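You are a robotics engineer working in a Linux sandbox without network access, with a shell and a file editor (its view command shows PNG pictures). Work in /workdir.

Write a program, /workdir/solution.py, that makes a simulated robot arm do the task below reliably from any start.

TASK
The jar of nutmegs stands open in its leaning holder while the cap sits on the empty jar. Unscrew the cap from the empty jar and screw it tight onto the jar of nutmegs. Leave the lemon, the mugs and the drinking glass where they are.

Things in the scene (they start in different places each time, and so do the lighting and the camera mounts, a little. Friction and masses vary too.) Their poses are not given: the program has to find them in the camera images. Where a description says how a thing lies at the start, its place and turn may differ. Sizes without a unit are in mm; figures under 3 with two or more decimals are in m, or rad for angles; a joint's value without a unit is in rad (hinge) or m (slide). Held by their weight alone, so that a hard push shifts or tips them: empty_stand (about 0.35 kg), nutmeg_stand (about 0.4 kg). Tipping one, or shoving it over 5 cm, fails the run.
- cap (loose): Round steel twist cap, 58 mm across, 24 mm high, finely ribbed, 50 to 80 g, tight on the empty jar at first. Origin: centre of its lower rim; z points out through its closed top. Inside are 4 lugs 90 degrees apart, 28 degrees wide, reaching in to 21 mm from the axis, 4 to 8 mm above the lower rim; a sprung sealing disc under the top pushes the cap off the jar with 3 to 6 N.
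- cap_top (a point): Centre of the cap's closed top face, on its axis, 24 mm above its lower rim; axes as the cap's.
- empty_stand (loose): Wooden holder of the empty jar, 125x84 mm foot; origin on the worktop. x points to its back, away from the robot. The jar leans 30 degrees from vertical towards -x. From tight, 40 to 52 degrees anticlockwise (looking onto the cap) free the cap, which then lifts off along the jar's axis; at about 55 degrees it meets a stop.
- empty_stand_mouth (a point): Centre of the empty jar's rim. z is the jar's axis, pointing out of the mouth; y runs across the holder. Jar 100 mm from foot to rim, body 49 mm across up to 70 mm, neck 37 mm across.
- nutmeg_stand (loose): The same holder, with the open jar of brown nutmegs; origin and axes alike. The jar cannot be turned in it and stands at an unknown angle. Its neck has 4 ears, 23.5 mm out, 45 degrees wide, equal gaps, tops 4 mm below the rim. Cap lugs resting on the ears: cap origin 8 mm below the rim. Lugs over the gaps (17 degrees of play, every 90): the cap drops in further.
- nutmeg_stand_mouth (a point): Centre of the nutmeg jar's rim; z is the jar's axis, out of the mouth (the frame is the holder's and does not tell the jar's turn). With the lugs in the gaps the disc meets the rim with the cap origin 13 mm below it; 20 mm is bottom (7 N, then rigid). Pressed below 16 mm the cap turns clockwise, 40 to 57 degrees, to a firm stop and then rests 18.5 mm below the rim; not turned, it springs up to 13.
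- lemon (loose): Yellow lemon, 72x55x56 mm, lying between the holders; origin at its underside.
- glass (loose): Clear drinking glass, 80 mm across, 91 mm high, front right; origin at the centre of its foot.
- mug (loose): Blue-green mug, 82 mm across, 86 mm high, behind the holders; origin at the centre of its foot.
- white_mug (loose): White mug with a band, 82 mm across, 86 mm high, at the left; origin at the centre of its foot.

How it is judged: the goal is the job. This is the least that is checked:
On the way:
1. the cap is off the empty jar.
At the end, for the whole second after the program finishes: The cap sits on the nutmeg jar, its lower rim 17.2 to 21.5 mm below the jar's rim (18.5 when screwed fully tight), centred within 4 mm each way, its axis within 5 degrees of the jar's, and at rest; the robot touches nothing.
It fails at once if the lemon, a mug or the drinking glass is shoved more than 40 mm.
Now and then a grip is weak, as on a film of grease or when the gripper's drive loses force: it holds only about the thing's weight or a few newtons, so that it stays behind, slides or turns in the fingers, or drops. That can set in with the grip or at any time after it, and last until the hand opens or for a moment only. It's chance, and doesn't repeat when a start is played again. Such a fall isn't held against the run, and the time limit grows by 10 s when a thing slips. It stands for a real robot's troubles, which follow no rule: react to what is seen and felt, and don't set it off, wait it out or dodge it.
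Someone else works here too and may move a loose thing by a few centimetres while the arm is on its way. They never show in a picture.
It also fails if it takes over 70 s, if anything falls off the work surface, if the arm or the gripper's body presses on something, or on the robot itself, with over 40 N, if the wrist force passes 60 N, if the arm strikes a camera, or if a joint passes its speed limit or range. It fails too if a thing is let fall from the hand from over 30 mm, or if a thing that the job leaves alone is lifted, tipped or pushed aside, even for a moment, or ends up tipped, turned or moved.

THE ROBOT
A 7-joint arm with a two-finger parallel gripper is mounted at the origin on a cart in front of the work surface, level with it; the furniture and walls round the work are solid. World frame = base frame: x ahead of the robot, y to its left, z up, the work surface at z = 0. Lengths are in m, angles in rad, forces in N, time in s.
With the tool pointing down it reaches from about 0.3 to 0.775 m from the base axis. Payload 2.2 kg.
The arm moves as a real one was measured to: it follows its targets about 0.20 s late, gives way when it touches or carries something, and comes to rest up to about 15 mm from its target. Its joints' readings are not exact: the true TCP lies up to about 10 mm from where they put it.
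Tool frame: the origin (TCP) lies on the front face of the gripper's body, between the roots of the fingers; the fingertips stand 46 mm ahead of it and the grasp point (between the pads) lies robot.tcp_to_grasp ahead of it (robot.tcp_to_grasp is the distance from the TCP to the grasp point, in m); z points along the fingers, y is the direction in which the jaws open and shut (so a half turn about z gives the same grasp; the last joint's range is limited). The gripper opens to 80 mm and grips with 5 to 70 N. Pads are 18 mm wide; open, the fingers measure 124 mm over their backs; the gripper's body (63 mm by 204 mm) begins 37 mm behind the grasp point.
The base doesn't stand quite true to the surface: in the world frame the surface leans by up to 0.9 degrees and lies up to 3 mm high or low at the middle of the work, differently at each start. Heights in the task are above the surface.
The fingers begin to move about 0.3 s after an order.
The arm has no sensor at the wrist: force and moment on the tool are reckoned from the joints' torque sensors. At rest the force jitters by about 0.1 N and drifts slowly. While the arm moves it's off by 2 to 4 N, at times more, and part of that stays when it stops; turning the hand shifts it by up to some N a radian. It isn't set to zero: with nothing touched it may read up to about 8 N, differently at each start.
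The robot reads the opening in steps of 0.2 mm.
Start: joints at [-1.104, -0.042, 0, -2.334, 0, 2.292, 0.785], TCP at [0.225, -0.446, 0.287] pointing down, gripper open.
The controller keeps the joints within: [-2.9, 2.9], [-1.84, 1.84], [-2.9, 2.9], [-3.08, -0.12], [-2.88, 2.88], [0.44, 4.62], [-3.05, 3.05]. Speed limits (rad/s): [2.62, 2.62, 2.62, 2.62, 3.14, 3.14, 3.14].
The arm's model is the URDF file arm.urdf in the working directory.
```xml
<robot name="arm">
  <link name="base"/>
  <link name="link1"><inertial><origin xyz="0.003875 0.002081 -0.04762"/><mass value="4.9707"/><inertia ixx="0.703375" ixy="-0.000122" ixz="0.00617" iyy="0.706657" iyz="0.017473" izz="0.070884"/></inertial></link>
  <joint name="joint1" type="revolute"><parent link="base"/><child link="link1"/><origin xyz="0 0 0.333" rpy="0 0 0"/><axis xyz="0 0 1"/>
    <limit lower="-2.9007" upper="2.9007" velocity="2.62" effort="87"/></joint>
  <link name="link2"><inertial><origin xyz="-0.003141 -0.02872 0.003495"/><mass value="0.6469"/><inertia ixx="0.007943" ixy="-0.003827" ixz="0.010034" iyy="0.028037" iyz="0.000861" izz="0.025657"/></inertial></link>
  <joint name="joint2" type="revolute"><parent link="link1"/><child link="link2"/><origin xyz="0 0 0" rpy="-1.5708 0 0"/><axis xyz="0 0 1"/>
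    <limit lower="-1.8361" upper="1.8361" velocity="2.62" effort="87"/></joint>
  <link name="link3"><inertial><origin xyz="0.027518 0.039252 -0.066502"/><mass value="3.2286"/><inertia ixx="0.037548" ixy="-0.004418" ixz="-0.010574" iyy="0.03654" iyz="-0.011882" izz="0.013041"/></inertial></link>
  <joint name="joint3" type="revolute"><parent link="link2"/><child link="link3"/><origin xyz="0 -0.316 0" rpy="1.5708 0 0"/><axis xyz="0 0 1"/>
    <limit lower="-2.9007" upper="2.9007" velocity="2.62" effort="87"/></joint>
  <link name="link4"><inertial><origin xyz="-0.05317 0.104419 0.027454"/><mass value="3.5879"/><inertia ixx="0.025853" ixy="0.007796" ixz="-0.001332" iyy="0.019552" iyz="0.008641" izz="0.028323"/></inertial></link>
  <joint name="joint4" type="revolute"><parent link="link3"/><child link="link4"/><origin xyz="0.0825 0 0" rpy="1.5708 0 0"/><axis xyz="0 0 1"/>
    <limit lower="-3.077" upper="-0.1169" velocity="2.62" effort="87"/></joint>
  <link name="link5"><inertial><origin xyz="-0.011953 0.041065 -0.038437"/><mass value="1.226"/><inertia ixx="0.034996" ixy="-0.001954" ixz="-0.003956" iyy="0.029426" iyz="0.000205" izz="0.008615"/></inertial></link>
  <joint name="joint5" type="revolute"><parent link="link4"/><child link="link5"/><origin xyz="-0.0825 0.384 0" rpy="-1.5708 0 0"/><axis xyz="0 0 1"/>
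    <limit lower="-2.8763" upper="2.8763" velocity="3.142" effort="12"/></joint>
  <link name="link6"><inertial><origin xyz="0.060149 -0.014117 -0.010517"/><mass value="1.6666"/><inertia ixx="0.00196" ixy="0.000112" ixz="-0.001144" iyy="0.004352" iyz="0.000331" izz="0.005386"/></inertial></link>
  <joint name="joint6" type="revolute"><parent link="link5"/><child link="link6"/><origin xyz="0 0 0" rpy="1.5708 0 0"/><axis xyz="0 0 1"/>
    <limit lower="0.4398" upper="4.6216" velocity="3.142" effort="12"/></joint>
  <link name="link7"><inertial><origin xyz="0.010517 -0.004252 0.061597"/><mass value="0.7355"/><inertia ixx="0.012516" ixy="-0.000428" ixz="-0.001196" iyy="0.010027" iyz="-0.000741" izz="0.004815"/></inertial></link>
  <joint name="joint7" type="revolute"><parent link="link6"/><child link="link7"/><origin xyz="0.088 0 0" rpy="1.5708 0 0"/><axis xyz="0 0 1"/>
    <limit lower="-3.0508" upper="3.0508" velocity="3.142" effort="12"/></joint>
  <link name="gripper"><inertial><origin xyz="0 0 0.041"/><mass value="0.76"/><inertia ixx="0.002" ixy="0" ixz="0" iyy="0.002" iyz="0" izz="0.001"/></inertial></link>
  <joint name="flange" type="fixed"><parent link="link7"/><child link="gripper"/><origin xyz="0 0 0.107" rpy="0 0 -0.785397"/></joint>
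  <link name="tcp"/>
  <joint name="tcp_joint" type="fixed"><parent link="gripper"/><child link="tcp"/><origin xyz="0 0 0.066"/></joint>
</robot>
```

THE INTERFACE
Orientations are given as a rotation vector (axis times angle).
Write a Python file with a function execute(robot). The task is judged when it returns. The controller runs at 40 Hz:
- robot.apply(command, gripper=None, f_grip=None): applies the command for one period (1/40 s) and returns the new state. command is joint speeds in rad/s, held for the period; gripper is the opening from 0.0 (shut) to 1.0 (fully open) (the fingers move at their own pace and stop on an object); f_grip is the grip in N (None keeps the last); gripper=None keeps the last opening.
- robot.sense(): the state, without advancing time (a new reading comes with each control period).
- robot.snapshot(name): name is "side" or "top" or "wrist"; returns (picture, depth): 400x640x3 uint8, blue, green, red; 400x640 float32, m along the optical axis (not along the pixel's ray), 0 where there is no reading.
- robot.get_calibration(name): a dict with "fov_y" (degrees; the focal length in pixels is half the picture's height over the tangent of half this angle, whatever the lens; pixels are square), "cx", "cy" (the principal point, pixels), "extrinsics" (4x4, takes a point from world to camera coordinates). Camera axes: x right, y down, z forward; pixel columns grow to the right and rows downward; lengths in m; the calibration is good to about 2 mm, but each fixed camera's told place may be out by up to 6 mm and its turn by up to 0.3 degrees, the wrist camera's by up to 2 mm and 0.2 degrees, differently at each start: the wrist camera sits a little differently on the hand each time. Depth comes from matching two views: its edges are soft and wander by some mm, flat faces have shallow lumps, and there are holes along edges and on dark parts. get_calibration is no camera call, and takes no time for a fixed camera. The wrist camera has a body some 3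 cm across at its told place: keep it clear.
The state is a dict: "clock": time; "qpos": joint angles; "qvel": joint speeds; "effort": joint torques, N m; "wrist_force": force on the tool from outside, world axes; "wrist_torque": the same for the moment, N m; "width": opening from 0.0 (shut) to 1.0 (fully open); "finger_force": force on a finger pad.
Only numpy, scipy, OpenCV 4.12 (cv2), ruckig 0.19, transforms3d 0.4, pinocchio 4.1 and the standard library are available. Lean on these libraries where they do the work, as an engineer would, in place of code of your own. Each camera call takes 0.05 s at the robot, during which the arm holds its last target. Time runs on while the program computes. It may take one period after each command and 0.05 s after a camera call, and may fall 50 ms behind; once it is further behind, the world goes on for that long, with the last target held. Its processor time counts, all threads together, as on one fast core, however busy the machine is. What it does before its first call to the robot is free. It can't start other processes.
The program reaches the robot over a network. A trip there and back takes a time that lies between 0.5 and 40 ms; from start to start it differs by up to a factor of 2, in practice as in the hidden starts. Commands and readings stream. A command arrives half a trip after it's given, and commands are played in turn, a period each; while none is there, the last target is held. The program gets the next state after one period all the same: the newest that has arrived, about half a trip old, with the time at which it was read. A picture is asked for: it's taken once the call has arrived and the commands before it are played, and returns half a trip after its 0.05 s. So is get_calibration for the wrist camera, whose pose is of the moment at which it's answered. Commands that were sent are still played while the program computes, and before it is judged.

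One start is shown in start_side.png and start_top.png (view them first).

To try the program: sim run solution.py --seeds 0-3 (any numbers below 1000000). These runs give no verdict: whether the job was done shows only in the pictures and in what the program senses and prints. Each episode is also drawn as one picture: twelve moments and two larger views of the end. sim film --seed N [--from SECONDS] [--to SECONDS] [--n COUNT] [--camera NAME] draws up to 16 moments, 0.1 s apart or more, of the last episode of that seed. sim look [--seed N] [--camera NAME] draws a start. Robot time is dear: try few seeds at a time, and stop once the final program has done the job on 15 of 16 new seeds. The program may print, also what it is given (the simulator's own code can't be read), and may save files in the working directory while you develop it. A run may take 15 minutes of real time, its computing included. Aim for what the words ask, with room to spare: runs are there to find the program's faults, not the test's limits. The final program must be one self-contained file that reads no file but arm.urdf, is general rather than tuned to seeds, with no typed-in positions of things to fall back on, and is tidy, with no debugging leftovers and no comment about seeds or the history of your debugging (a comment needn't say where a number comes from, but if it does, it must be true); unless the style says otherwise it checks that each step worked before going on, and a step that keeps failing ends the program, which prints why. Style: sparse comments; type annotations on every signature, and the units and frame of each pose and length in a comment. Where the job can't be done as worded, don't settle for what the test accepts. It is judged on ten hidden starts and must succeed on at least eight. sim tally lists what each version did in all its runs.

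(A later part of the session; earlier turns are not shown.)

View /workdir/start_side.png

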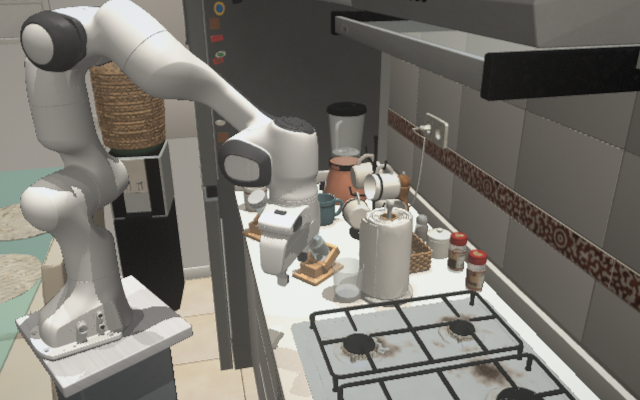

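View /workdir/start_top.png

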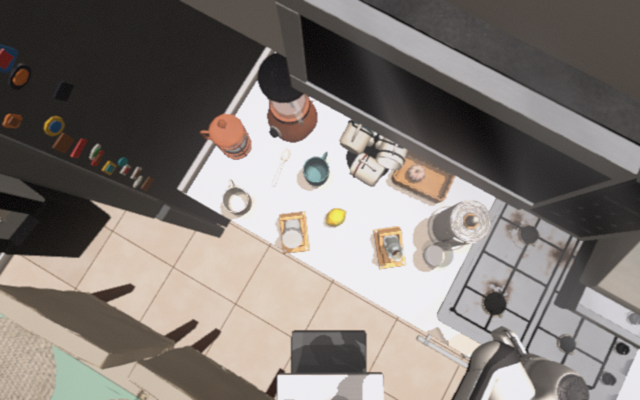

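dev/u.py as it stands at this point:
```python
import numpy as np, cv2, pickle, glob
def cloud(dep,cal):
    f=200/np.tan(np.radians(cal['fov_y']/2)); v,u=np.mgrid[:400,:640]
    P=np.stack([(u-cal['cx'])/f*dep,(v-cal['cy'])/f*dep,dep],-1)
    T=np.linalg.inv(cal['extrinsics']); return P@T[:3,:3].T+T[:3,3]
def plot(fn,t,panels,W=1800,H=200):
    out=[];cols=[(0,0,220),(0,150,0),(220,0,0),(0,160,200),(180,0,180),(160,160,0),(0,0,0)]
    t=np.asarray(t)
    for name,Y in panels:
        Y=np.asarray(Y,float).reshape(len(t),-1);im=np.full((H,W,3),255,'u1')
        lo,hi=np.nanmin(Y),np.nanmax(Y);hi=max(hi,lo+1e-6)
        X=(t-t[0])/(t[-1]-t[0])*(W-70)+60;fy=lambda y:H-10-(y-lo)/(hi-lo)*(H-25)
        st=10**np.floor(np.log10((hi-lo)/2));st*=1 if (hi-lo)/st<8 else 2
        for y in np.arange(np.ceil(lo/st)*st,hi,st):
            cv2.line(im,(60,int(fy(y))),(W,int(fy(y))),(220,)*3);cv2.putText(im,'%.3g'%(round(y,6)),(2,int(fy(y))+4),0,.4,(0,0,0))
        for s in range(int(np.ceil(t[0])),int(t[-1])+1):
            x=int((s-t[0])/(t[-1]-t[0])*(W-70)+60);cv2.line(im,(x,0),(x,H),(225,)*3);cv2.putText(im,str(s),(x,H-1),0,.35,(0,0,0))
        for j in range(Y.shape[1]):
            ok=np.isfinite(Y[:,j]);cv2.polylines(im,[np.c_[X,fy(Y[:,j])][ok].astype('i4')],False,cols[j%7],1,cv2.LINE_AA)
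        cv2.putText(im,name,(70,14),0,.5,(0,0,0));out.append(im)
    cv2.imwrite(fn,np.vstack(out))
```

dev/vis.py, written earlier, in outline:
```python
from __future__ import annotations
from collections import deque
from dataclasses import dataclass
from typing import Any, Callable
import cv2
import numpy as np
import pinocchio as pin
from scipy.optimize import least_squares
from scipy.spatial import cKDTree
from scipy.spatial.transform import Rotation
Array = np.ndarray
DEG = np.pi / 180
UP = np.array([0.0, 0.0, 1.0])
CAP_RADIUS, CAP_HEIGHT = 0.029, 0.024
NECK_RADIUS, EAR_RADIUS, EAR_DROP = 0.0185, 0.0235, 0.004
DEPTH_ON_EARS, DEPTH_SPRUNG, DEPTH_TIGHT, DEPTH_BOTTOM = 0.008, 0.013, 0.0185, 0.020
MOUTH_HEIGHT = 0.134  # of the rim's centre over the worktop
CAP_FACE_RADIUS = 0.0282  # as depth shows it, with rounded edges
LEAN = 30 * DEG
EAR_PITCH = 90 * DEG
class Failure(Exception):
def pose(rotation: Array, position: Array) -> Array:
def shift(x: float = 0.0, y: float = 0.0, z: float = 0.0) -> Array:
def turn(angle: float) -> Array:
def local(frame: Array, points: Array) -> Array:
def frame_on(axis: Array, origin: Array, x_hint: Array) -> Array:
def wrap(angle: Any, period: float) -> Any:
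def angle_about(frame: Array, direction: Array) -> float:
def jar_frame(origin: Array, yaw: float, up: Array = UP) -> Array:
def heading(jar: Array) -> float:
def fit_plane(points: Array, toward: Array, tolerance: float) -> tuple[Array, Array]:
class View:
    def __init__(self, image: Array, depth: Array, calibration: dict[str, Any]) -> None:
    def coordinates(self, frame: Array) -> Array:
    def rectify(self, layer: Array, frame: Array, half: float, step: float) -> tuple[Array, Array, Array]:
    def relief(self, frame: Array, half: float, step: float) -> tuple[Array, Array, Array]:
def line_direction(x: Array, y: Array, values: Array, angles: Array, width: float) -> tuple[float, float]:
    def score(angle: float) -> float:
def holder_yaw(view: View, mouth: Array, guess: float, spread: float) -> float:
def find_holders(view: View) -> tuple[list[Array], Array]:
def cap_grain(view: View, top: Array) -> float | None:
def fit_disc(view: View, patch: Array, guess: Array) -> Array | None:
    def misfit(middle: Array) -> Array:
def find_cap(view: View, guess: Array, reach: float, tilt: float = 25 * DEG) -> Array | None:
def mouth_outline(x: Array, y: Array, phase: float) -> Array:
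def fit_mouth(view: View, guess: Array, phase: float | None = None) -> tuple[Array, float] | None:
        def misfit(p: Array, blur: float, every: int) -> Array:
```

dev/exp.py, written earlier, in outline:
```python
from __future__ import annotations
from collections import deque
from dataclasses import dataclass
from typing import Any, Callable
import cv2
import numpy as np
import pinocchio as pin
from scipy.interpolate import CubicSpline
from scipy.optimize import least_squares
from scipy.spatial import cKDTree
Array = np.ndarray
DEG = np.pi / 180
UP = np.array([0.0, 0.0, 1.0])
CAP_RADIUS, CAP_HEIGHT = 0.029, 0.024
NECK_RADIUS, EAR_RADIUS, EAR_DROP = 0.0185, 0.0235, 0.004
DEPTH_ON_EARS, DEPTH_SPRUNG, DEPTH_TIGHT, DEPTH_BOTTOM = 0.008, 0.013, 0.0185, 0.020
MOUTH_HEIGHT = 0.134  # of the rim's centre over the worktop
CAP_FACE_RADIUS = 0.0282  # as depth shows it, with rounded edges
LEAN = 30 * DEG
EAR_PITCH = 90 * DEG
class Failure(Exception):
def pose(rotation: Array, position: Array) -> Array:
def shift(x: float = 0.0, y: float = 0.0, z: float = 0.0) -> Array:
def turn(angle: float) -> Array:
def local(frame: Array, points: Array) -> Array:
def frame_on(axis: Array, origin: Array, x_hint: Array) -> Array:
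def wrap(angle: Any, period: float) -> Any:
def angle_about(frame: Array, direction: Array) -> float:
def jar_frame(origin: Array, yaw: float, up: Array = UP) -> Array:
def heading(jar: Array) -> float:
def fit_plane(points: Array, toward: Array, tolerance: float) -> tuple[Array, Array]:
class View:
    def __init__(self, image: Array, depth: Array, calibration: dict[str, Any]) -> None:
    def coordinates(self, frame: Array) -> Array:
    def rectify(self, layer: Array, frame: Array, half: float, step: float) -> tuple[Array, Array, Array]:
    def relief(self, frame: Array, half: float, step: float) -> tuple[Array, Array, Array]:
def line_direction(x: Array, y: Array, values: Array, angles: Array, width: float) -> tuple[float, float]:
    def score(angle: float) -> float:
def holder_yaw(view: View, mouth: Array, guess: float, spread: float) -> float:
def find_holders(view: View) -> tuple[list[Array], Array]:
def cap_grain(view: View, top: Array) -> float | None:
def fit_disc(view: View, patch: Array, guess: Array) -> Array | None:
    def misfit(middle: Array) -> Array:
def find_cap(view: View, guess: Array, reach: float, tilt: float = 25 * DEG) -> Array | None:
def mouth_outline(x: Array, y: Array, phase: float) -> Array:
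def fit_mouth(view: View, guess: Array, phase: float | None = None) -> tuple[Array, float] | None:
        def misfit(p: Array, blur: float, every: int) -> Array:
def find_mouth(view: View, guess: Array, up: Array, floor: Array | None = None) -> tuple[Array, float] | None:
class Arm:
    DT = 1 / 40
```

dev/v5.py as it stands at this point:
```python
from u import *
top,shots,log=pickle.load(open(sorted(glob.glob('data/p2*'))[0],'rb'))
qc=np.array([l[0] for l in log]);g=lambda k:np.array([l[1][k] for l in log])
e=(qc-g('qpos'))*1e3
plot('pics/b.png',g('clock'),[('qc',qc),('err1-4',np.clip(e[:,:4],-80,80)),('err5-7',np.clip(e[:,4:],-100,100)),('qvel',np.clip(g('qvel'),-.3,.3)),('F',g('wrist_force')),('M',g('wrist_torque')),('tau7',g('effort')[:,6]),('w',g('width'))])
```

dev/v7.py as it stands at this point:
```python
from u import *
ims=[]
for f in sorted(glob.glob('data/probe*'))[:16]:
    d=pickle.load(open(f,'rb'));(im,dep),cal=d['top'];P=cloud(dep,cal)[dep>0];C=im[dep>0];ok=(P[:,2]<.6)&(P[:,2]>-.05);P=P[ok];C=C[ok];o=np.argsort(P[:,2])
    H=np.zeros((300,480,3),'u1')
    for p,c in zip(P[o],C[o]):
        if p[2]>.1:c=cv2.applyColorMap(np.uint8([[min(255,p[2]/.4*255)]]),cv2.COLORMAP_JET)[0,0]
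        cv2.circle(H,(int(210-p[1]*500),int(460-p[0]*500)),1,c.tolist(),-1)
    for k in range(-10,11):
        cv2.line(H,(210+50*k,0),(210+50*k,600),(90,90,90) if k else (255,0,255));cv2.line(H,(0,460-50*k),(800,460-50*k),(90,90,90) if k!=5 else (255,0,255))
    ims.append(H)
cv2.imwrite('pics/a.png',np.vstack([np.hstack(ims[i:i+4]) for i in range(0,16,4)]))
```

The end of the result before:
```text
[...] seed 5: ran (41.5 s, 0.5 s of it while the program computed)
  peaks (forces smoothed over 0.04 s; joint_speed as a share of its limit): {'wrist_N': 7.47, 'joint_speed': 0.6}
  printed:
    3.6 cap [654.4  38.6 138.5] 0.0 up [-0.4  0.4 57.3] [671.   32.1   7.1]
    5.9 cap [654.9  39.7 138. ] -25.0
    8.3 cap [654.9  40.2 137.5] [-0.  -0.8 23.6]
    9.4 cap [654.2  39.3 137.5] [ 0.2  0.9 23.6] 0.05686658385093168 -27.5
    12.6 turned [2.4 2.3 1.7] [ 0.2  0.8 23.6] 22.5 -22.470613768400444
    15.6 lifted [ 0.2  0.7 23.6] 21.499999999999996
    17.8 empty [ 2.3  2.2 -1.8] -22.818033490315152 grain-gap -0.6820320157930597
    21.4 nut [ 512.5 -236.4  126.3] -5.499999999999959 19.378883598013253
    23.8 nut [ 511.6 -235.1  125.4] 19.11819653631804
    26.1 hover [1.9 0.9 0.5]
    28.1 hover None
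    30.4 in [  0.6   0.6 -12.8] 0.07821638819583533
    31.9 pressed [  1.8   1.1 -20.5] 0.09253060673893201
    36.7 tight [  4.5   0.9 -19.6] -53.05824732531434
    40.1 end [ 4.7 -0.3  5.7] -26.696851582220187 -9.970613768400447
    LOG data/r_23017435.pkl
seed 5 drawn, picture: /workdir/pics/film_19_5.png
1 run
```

```bash
cd /workdir; cat > dev/pl.py <<'E'
from u import *
import sys,pinocchio as pin
from vis import pose
sys.path.insert(0,'.')
import exp
f=sys.argv[1];t0,t1=(float(x) for x in sys.argv[2:4]) if len(sys.argv)>2 else (0,99)
log,shots=pickle.load(open(f,'rb'));A=exp.Arm
log=[l for l in log if t0<=l['clock']<=t1];g=lambda k:np.array([l[k] for l in log])
m=pin.buildModelFromUrdf('arm.urdf');D=m.createData()
def fk(q):pin.framesForwardKinematics(m,D,q);return D.oMf[m.getFrameId('tcp')].homogeneous
q,v=g('qpos'),g('qvel');T=np.array([fk(x) for x in q]);Tr=np.array([fk(x) for x in g('past')])
E=np.linalg.inv(Tr)@T;er=np.array([pin.log3(x[:3,:3]) for x in E])
J=np.array([pin.computeFrameJacobian(m,D,x,m.getFrameId('gripper'),pin.LOCAL_WORLD_ALIGNED).copy() for x in q])
K=A.JOINT_STIFFNESS+J.transpose(0,2,1)@A.FLANGE_STIFFNESS@J;B=A.JOINT_DAMPING+J.transpose(0,2,1)@A.FLANGE_DAMPING@J
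y=(K@(np.roll(g('target'),3,0)-q)[...,None]-B@v[...,None])[...,0];y[:3]=0
R=T[:,:3,:3]
Mz=np.einsum('ni,ni->n',g('wrist_torque'),R[:,:,2])
ax=R[len(R)//2][:,2];X=np.cross([0,1,0],ax);X/=np.linalg.norm(X);Rm=np.c_[-X,np.cross(ax,-X),ax]
plot('pics/b.png',g('clock'),[('pos err tool mm',np.clip(E[:,:3,3]*1e3,-6,6)),('rot err deg',np.clip(er*57.3,-2,2)),('trim',g('trim')),('F (x,y,axial)',g('wrist_force')@Rm),('Mz, j7 model',np.c_[Mz,np.clip(y[:,6]-.09,-1.2,1.2)]),('q7',q[:,6]*57.3),('qvel',np.clip(v,-.2,.2)),('w mm, ff',np.c_[g('width')*80,g('finger_force')])])
ims=[cv2.putText(s[1][0].copy(),'%.1f'%s[3]['clock'],(5,25),0,.8,(0,0,255),2) for s in shots if t0<=s[3]['clock']<=t1]
ims=[cv2.resize(i,None,fx=.75,fy=.75,interpolation=cv2.INTER_AREA) for i in ims]
ims+=[ims[0]*0]*(-len(ims)%4)
cv2.imwrite('pics/a.png',np.vstack([np.hstack(ims[i:i+4]) for i in range(0,len(ims),4)]))
if len(sys.argv)>4:
  for j in range(7):
    ok=(abs(v[:,j])>.01)&(abs(v).max(1)<.4)&~g('touch');Am=np.c_[np.sign(v[ok,j]),np.ones(ok.sum()),v[ok,j]]
    p=np.linalg.lstsq(Am,y[ok,j],rcond=None)[0];print(j+1,p.round(2),np.std(Am@p-y[ok,j]).round(2))
E
python3 dev/pl.py data/r_23017435.pkl 0 99 id
```

View /workdir/pics/a.png

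View /workdir/pics/b.png

View /workdir/pics/film_19_5.png

```text
1 [0.88 0.36 0.12] 0.86
2 [1.11 0.06 1.06] 0.67
3 [ 0.87 -0.48  1.11] 0.67
4 [0.92 0.34 0.58] 0.37
5 [1.2 0.1 0.8] 0.09
6 [0.63 0.25 0.72] 0.1
7 [0.4  0.07 0.19] 0.05
```

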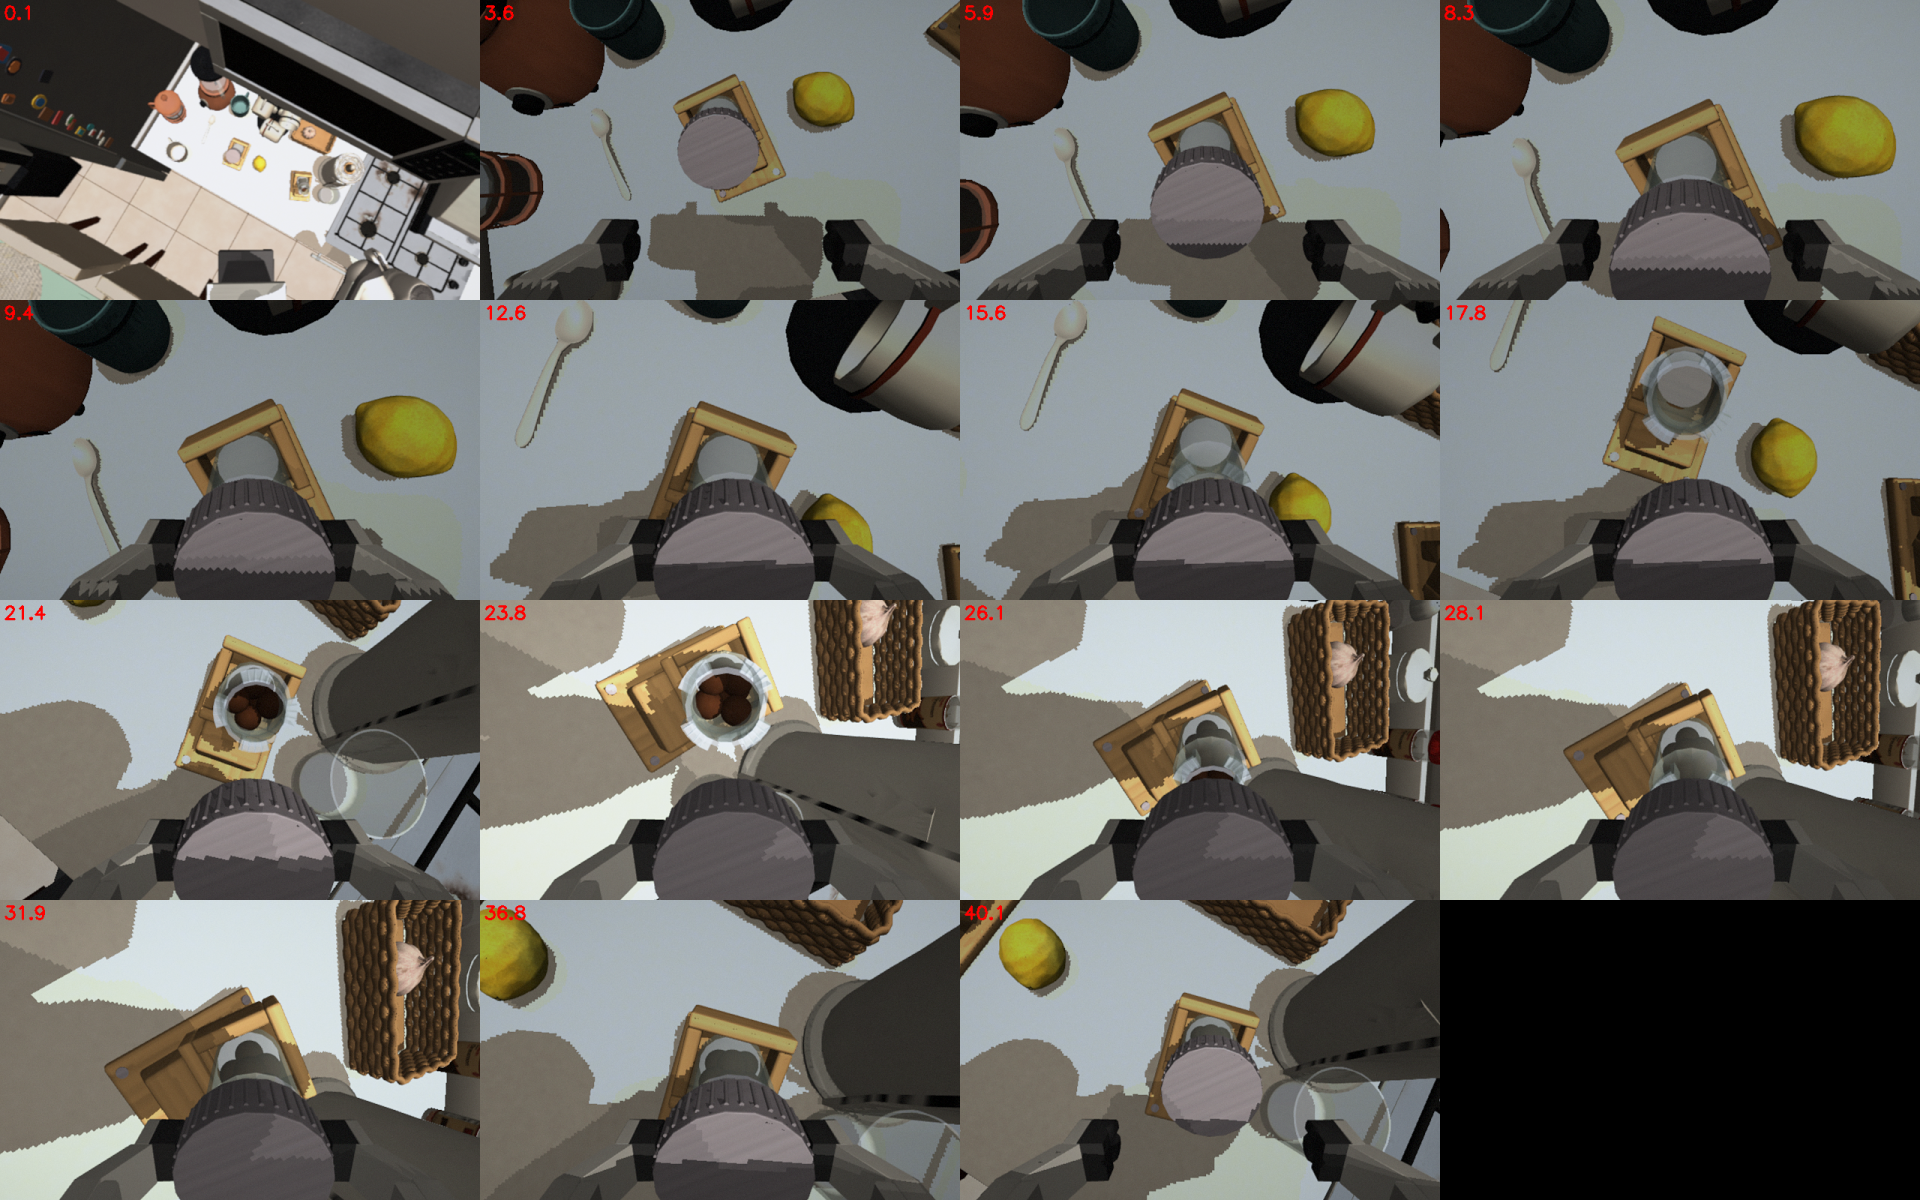

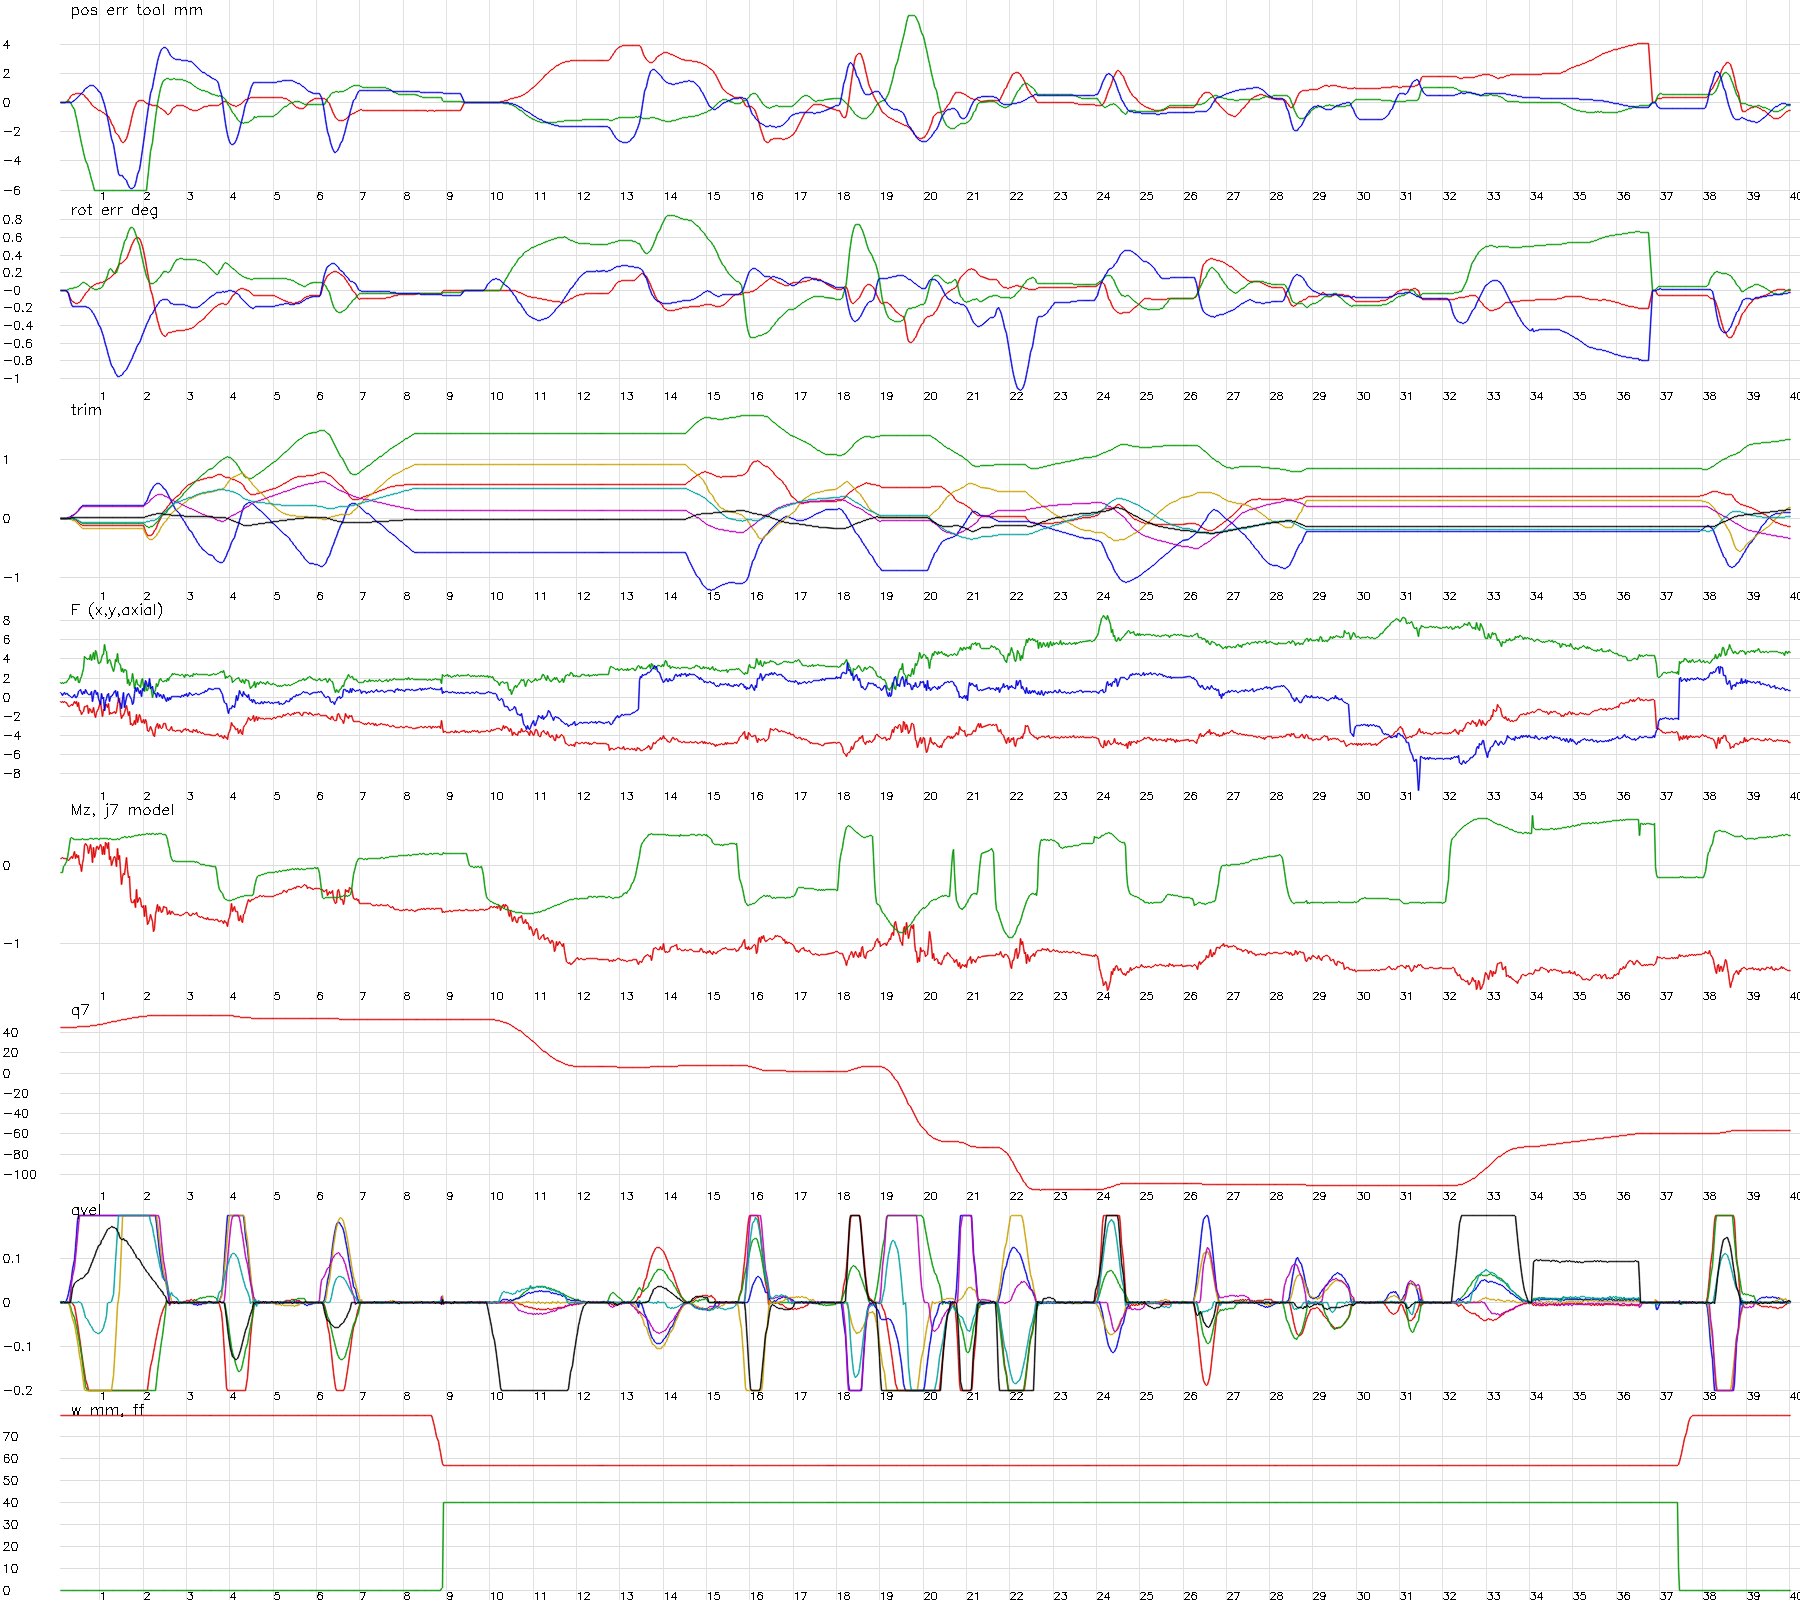

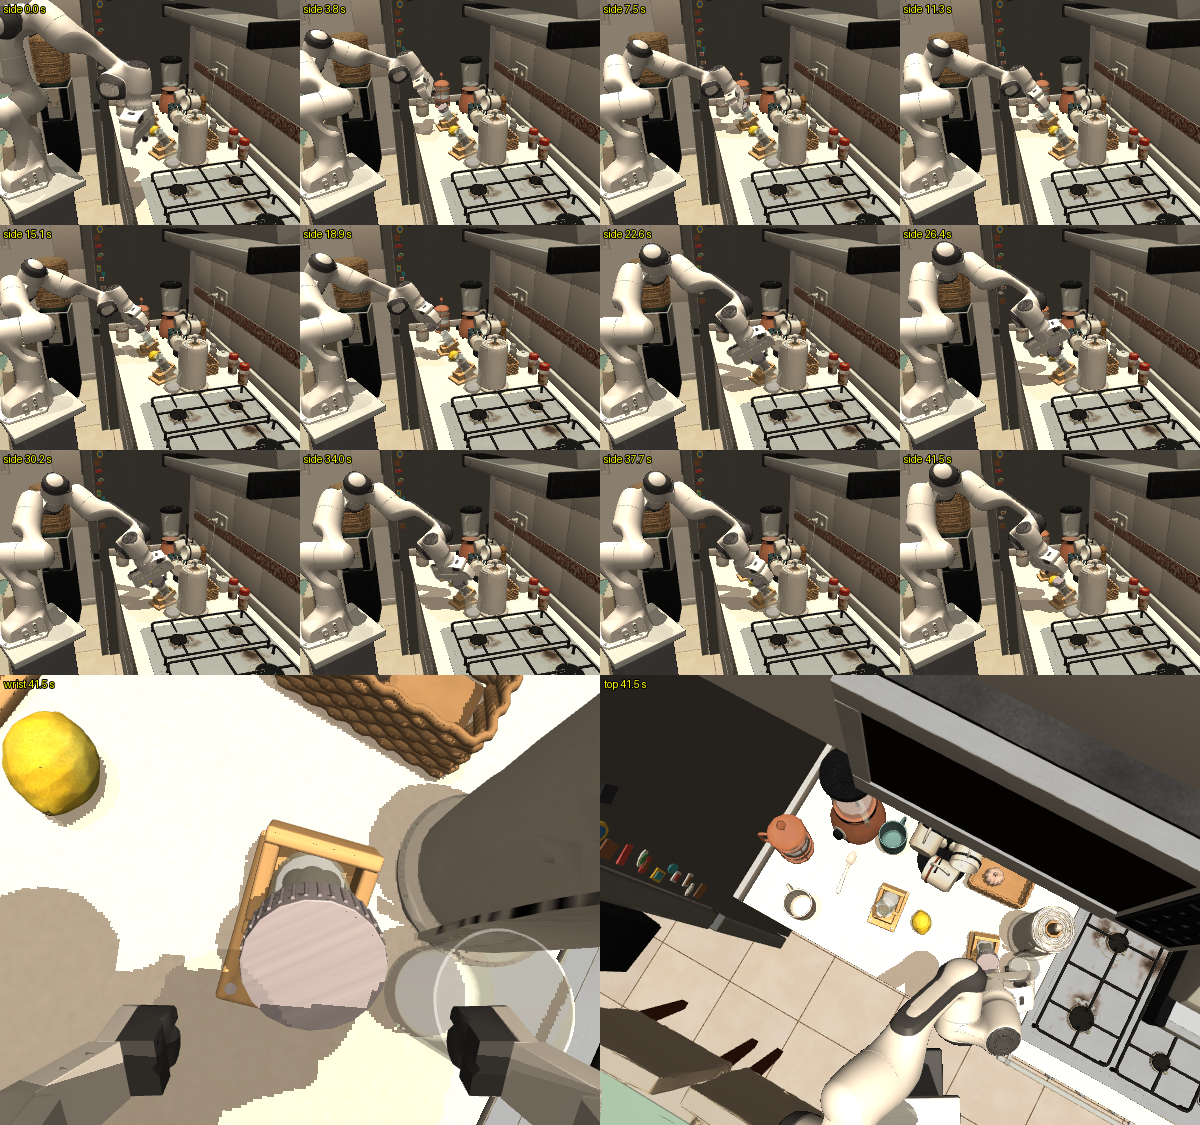

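```bash
cd /workdir; cat > dev/id3.py <<'E'
from u import *
import sys,pinocchio as pin,exp
np.set_printoptions(precision=2,suppress=True,linewidth=160)
A=exp.Arm;m=pin.buildModelFromUrdf('arm.urdf');D=m.createData()
def load(f):
    x=pickle.load(open(f,'rb'))
    if 'p2' in f: log=[dict(s,target=qc,touch=False) for qc,s in x[2]]
    else: log=x[0]
    g=lambda k:np.array([l[k] for l in log]);q,v=g('qpos'),g('qvel');t=g('clock')
    a=np.gradient(cv2.GaussianBlur(v,(1,3),0),axis=0)*40
    G=np.array([pin.computeGeneralizedGravity(m,D,x).copy() for x in q])
    I=np.array([pin.rnea(m,D,x,b,c).copy() for x,b,c in zip(q,v,a)])-G
    J=np.array([pin.computeFrameJacobian(m,D,x,m.getFrameId('gripper'),pin.LOCAL_WORLD_ALIGNED).copy() for x in q])
    K=A.JOINT_STIFFNESS+J.transpose(0,2,1)@A.FLANGE_STIFFNESS@J;B=A.JOINT_DAMPING+J.transpose(0,2,1)@A.FLANGE_DAMPING@J
    y=(K@(np.roll(g('target'),3,0)-q)[...,None]-B@v[...,None])[...,0]-I;y[:3]=0
    return t,q,v,a,G,J,y,g('touch'),g('effort')
if __name__=='__main__':
  for f in sys.argv[1:]:
    t,q,v,a,G,J,y,touch,eff=load(f);print(f)
    for j in range(7):
        ok=(abs(v[:,j])>.006)&(abs(v).max(1)<.5)&~touch;Am=np.c_[np.sign(v[ok,j]),np.ones(ok.sum()),v[ok,j],a[ok,j]]
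        p=np.linalg.lstsq(Am,y[ok,j],rcond=None)[0];print(j+1,p,np.std(Am@p-y[ok,j]).round(2),G[ok,j].mean().round(1),J[ok,2,j].mean().round(2))
  plot('pics/b.png',t,[('j%d'%(j+1),np.c_[np.clip(y[:,j],-2.5,2.5),np.clip(v[:,j]*20,-1,1),np.clip(eff[:,j]-G[:,j],-3,3)]) for j in range(7)])
E
python3 dev/id3.py data/p2* data/r_23017435.pkl
```

View /workdir/pics/b.png

```text
data/p2_1799221371261.pkl
1 [0.75 0.03 0.18 0.12] 0.12 0.0 0.0
2 [ 1.16 -1.13  1.93  0.19] 0.07 -29.9 -0.51
3 [0.3  0.05 4.97 1.87] 0.01 -0.1 -0.0
4 [0.91 0.25 0.74 0.16] 0.05 18.0 0.39
5 [1.2  0.1  0.73 0.07] 0.01 0.2 0.0
6 [ 0.57  0.2  -0.31  0.03] 0.11 2.2 0.09
7 [0.4  0.09 0.29 0.05] 0.02 -0.0 0.0
data/p2_1799221372420.pkl
1 [0.73 0.1  0.5  0.08] 0.1 0.0 0.0
2 [ 1.12 -1.1   1.88  0.16] 0.05 -27.7 -0.49
3 [0.27 0.13 5.55 1.48] 0.02 -0.1 -0.0
4 [0.89 0.24 0.86 0.15] 0.04 17.7 0.38
5 [1.2  0.09 0.73 0.07] 0.01 0.1 -0.0
6 [0.54 0.18 0.22 0.05] 0.1 2.3 0.09
7 [0.4  0.09 0.29 0.05] 0.02 -0.0 0.0
data/r_23017435.pkl
1 [0.86 0.3  0.6  0.22] 0.24 0.0 0.0
2 [ 1.06 -0.01  2.14  0.35] 0.22 20.5 0.11
3 [ 0.87 -0.43  0.91  0.16] 0.13 -19.6 -0.37
4 [0.83 0.43 1.21 0.16] 0.1 11.6 0.24
5 [1.18 0.11 0.87 0.06] 0.13 0.2 -0.0
6 [0.6  0.25 0.69 0.04] 0.13 2.5 0.11
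7 [0.4  0.07 0.21 0.04] 0.03 0.0 -0.0
```

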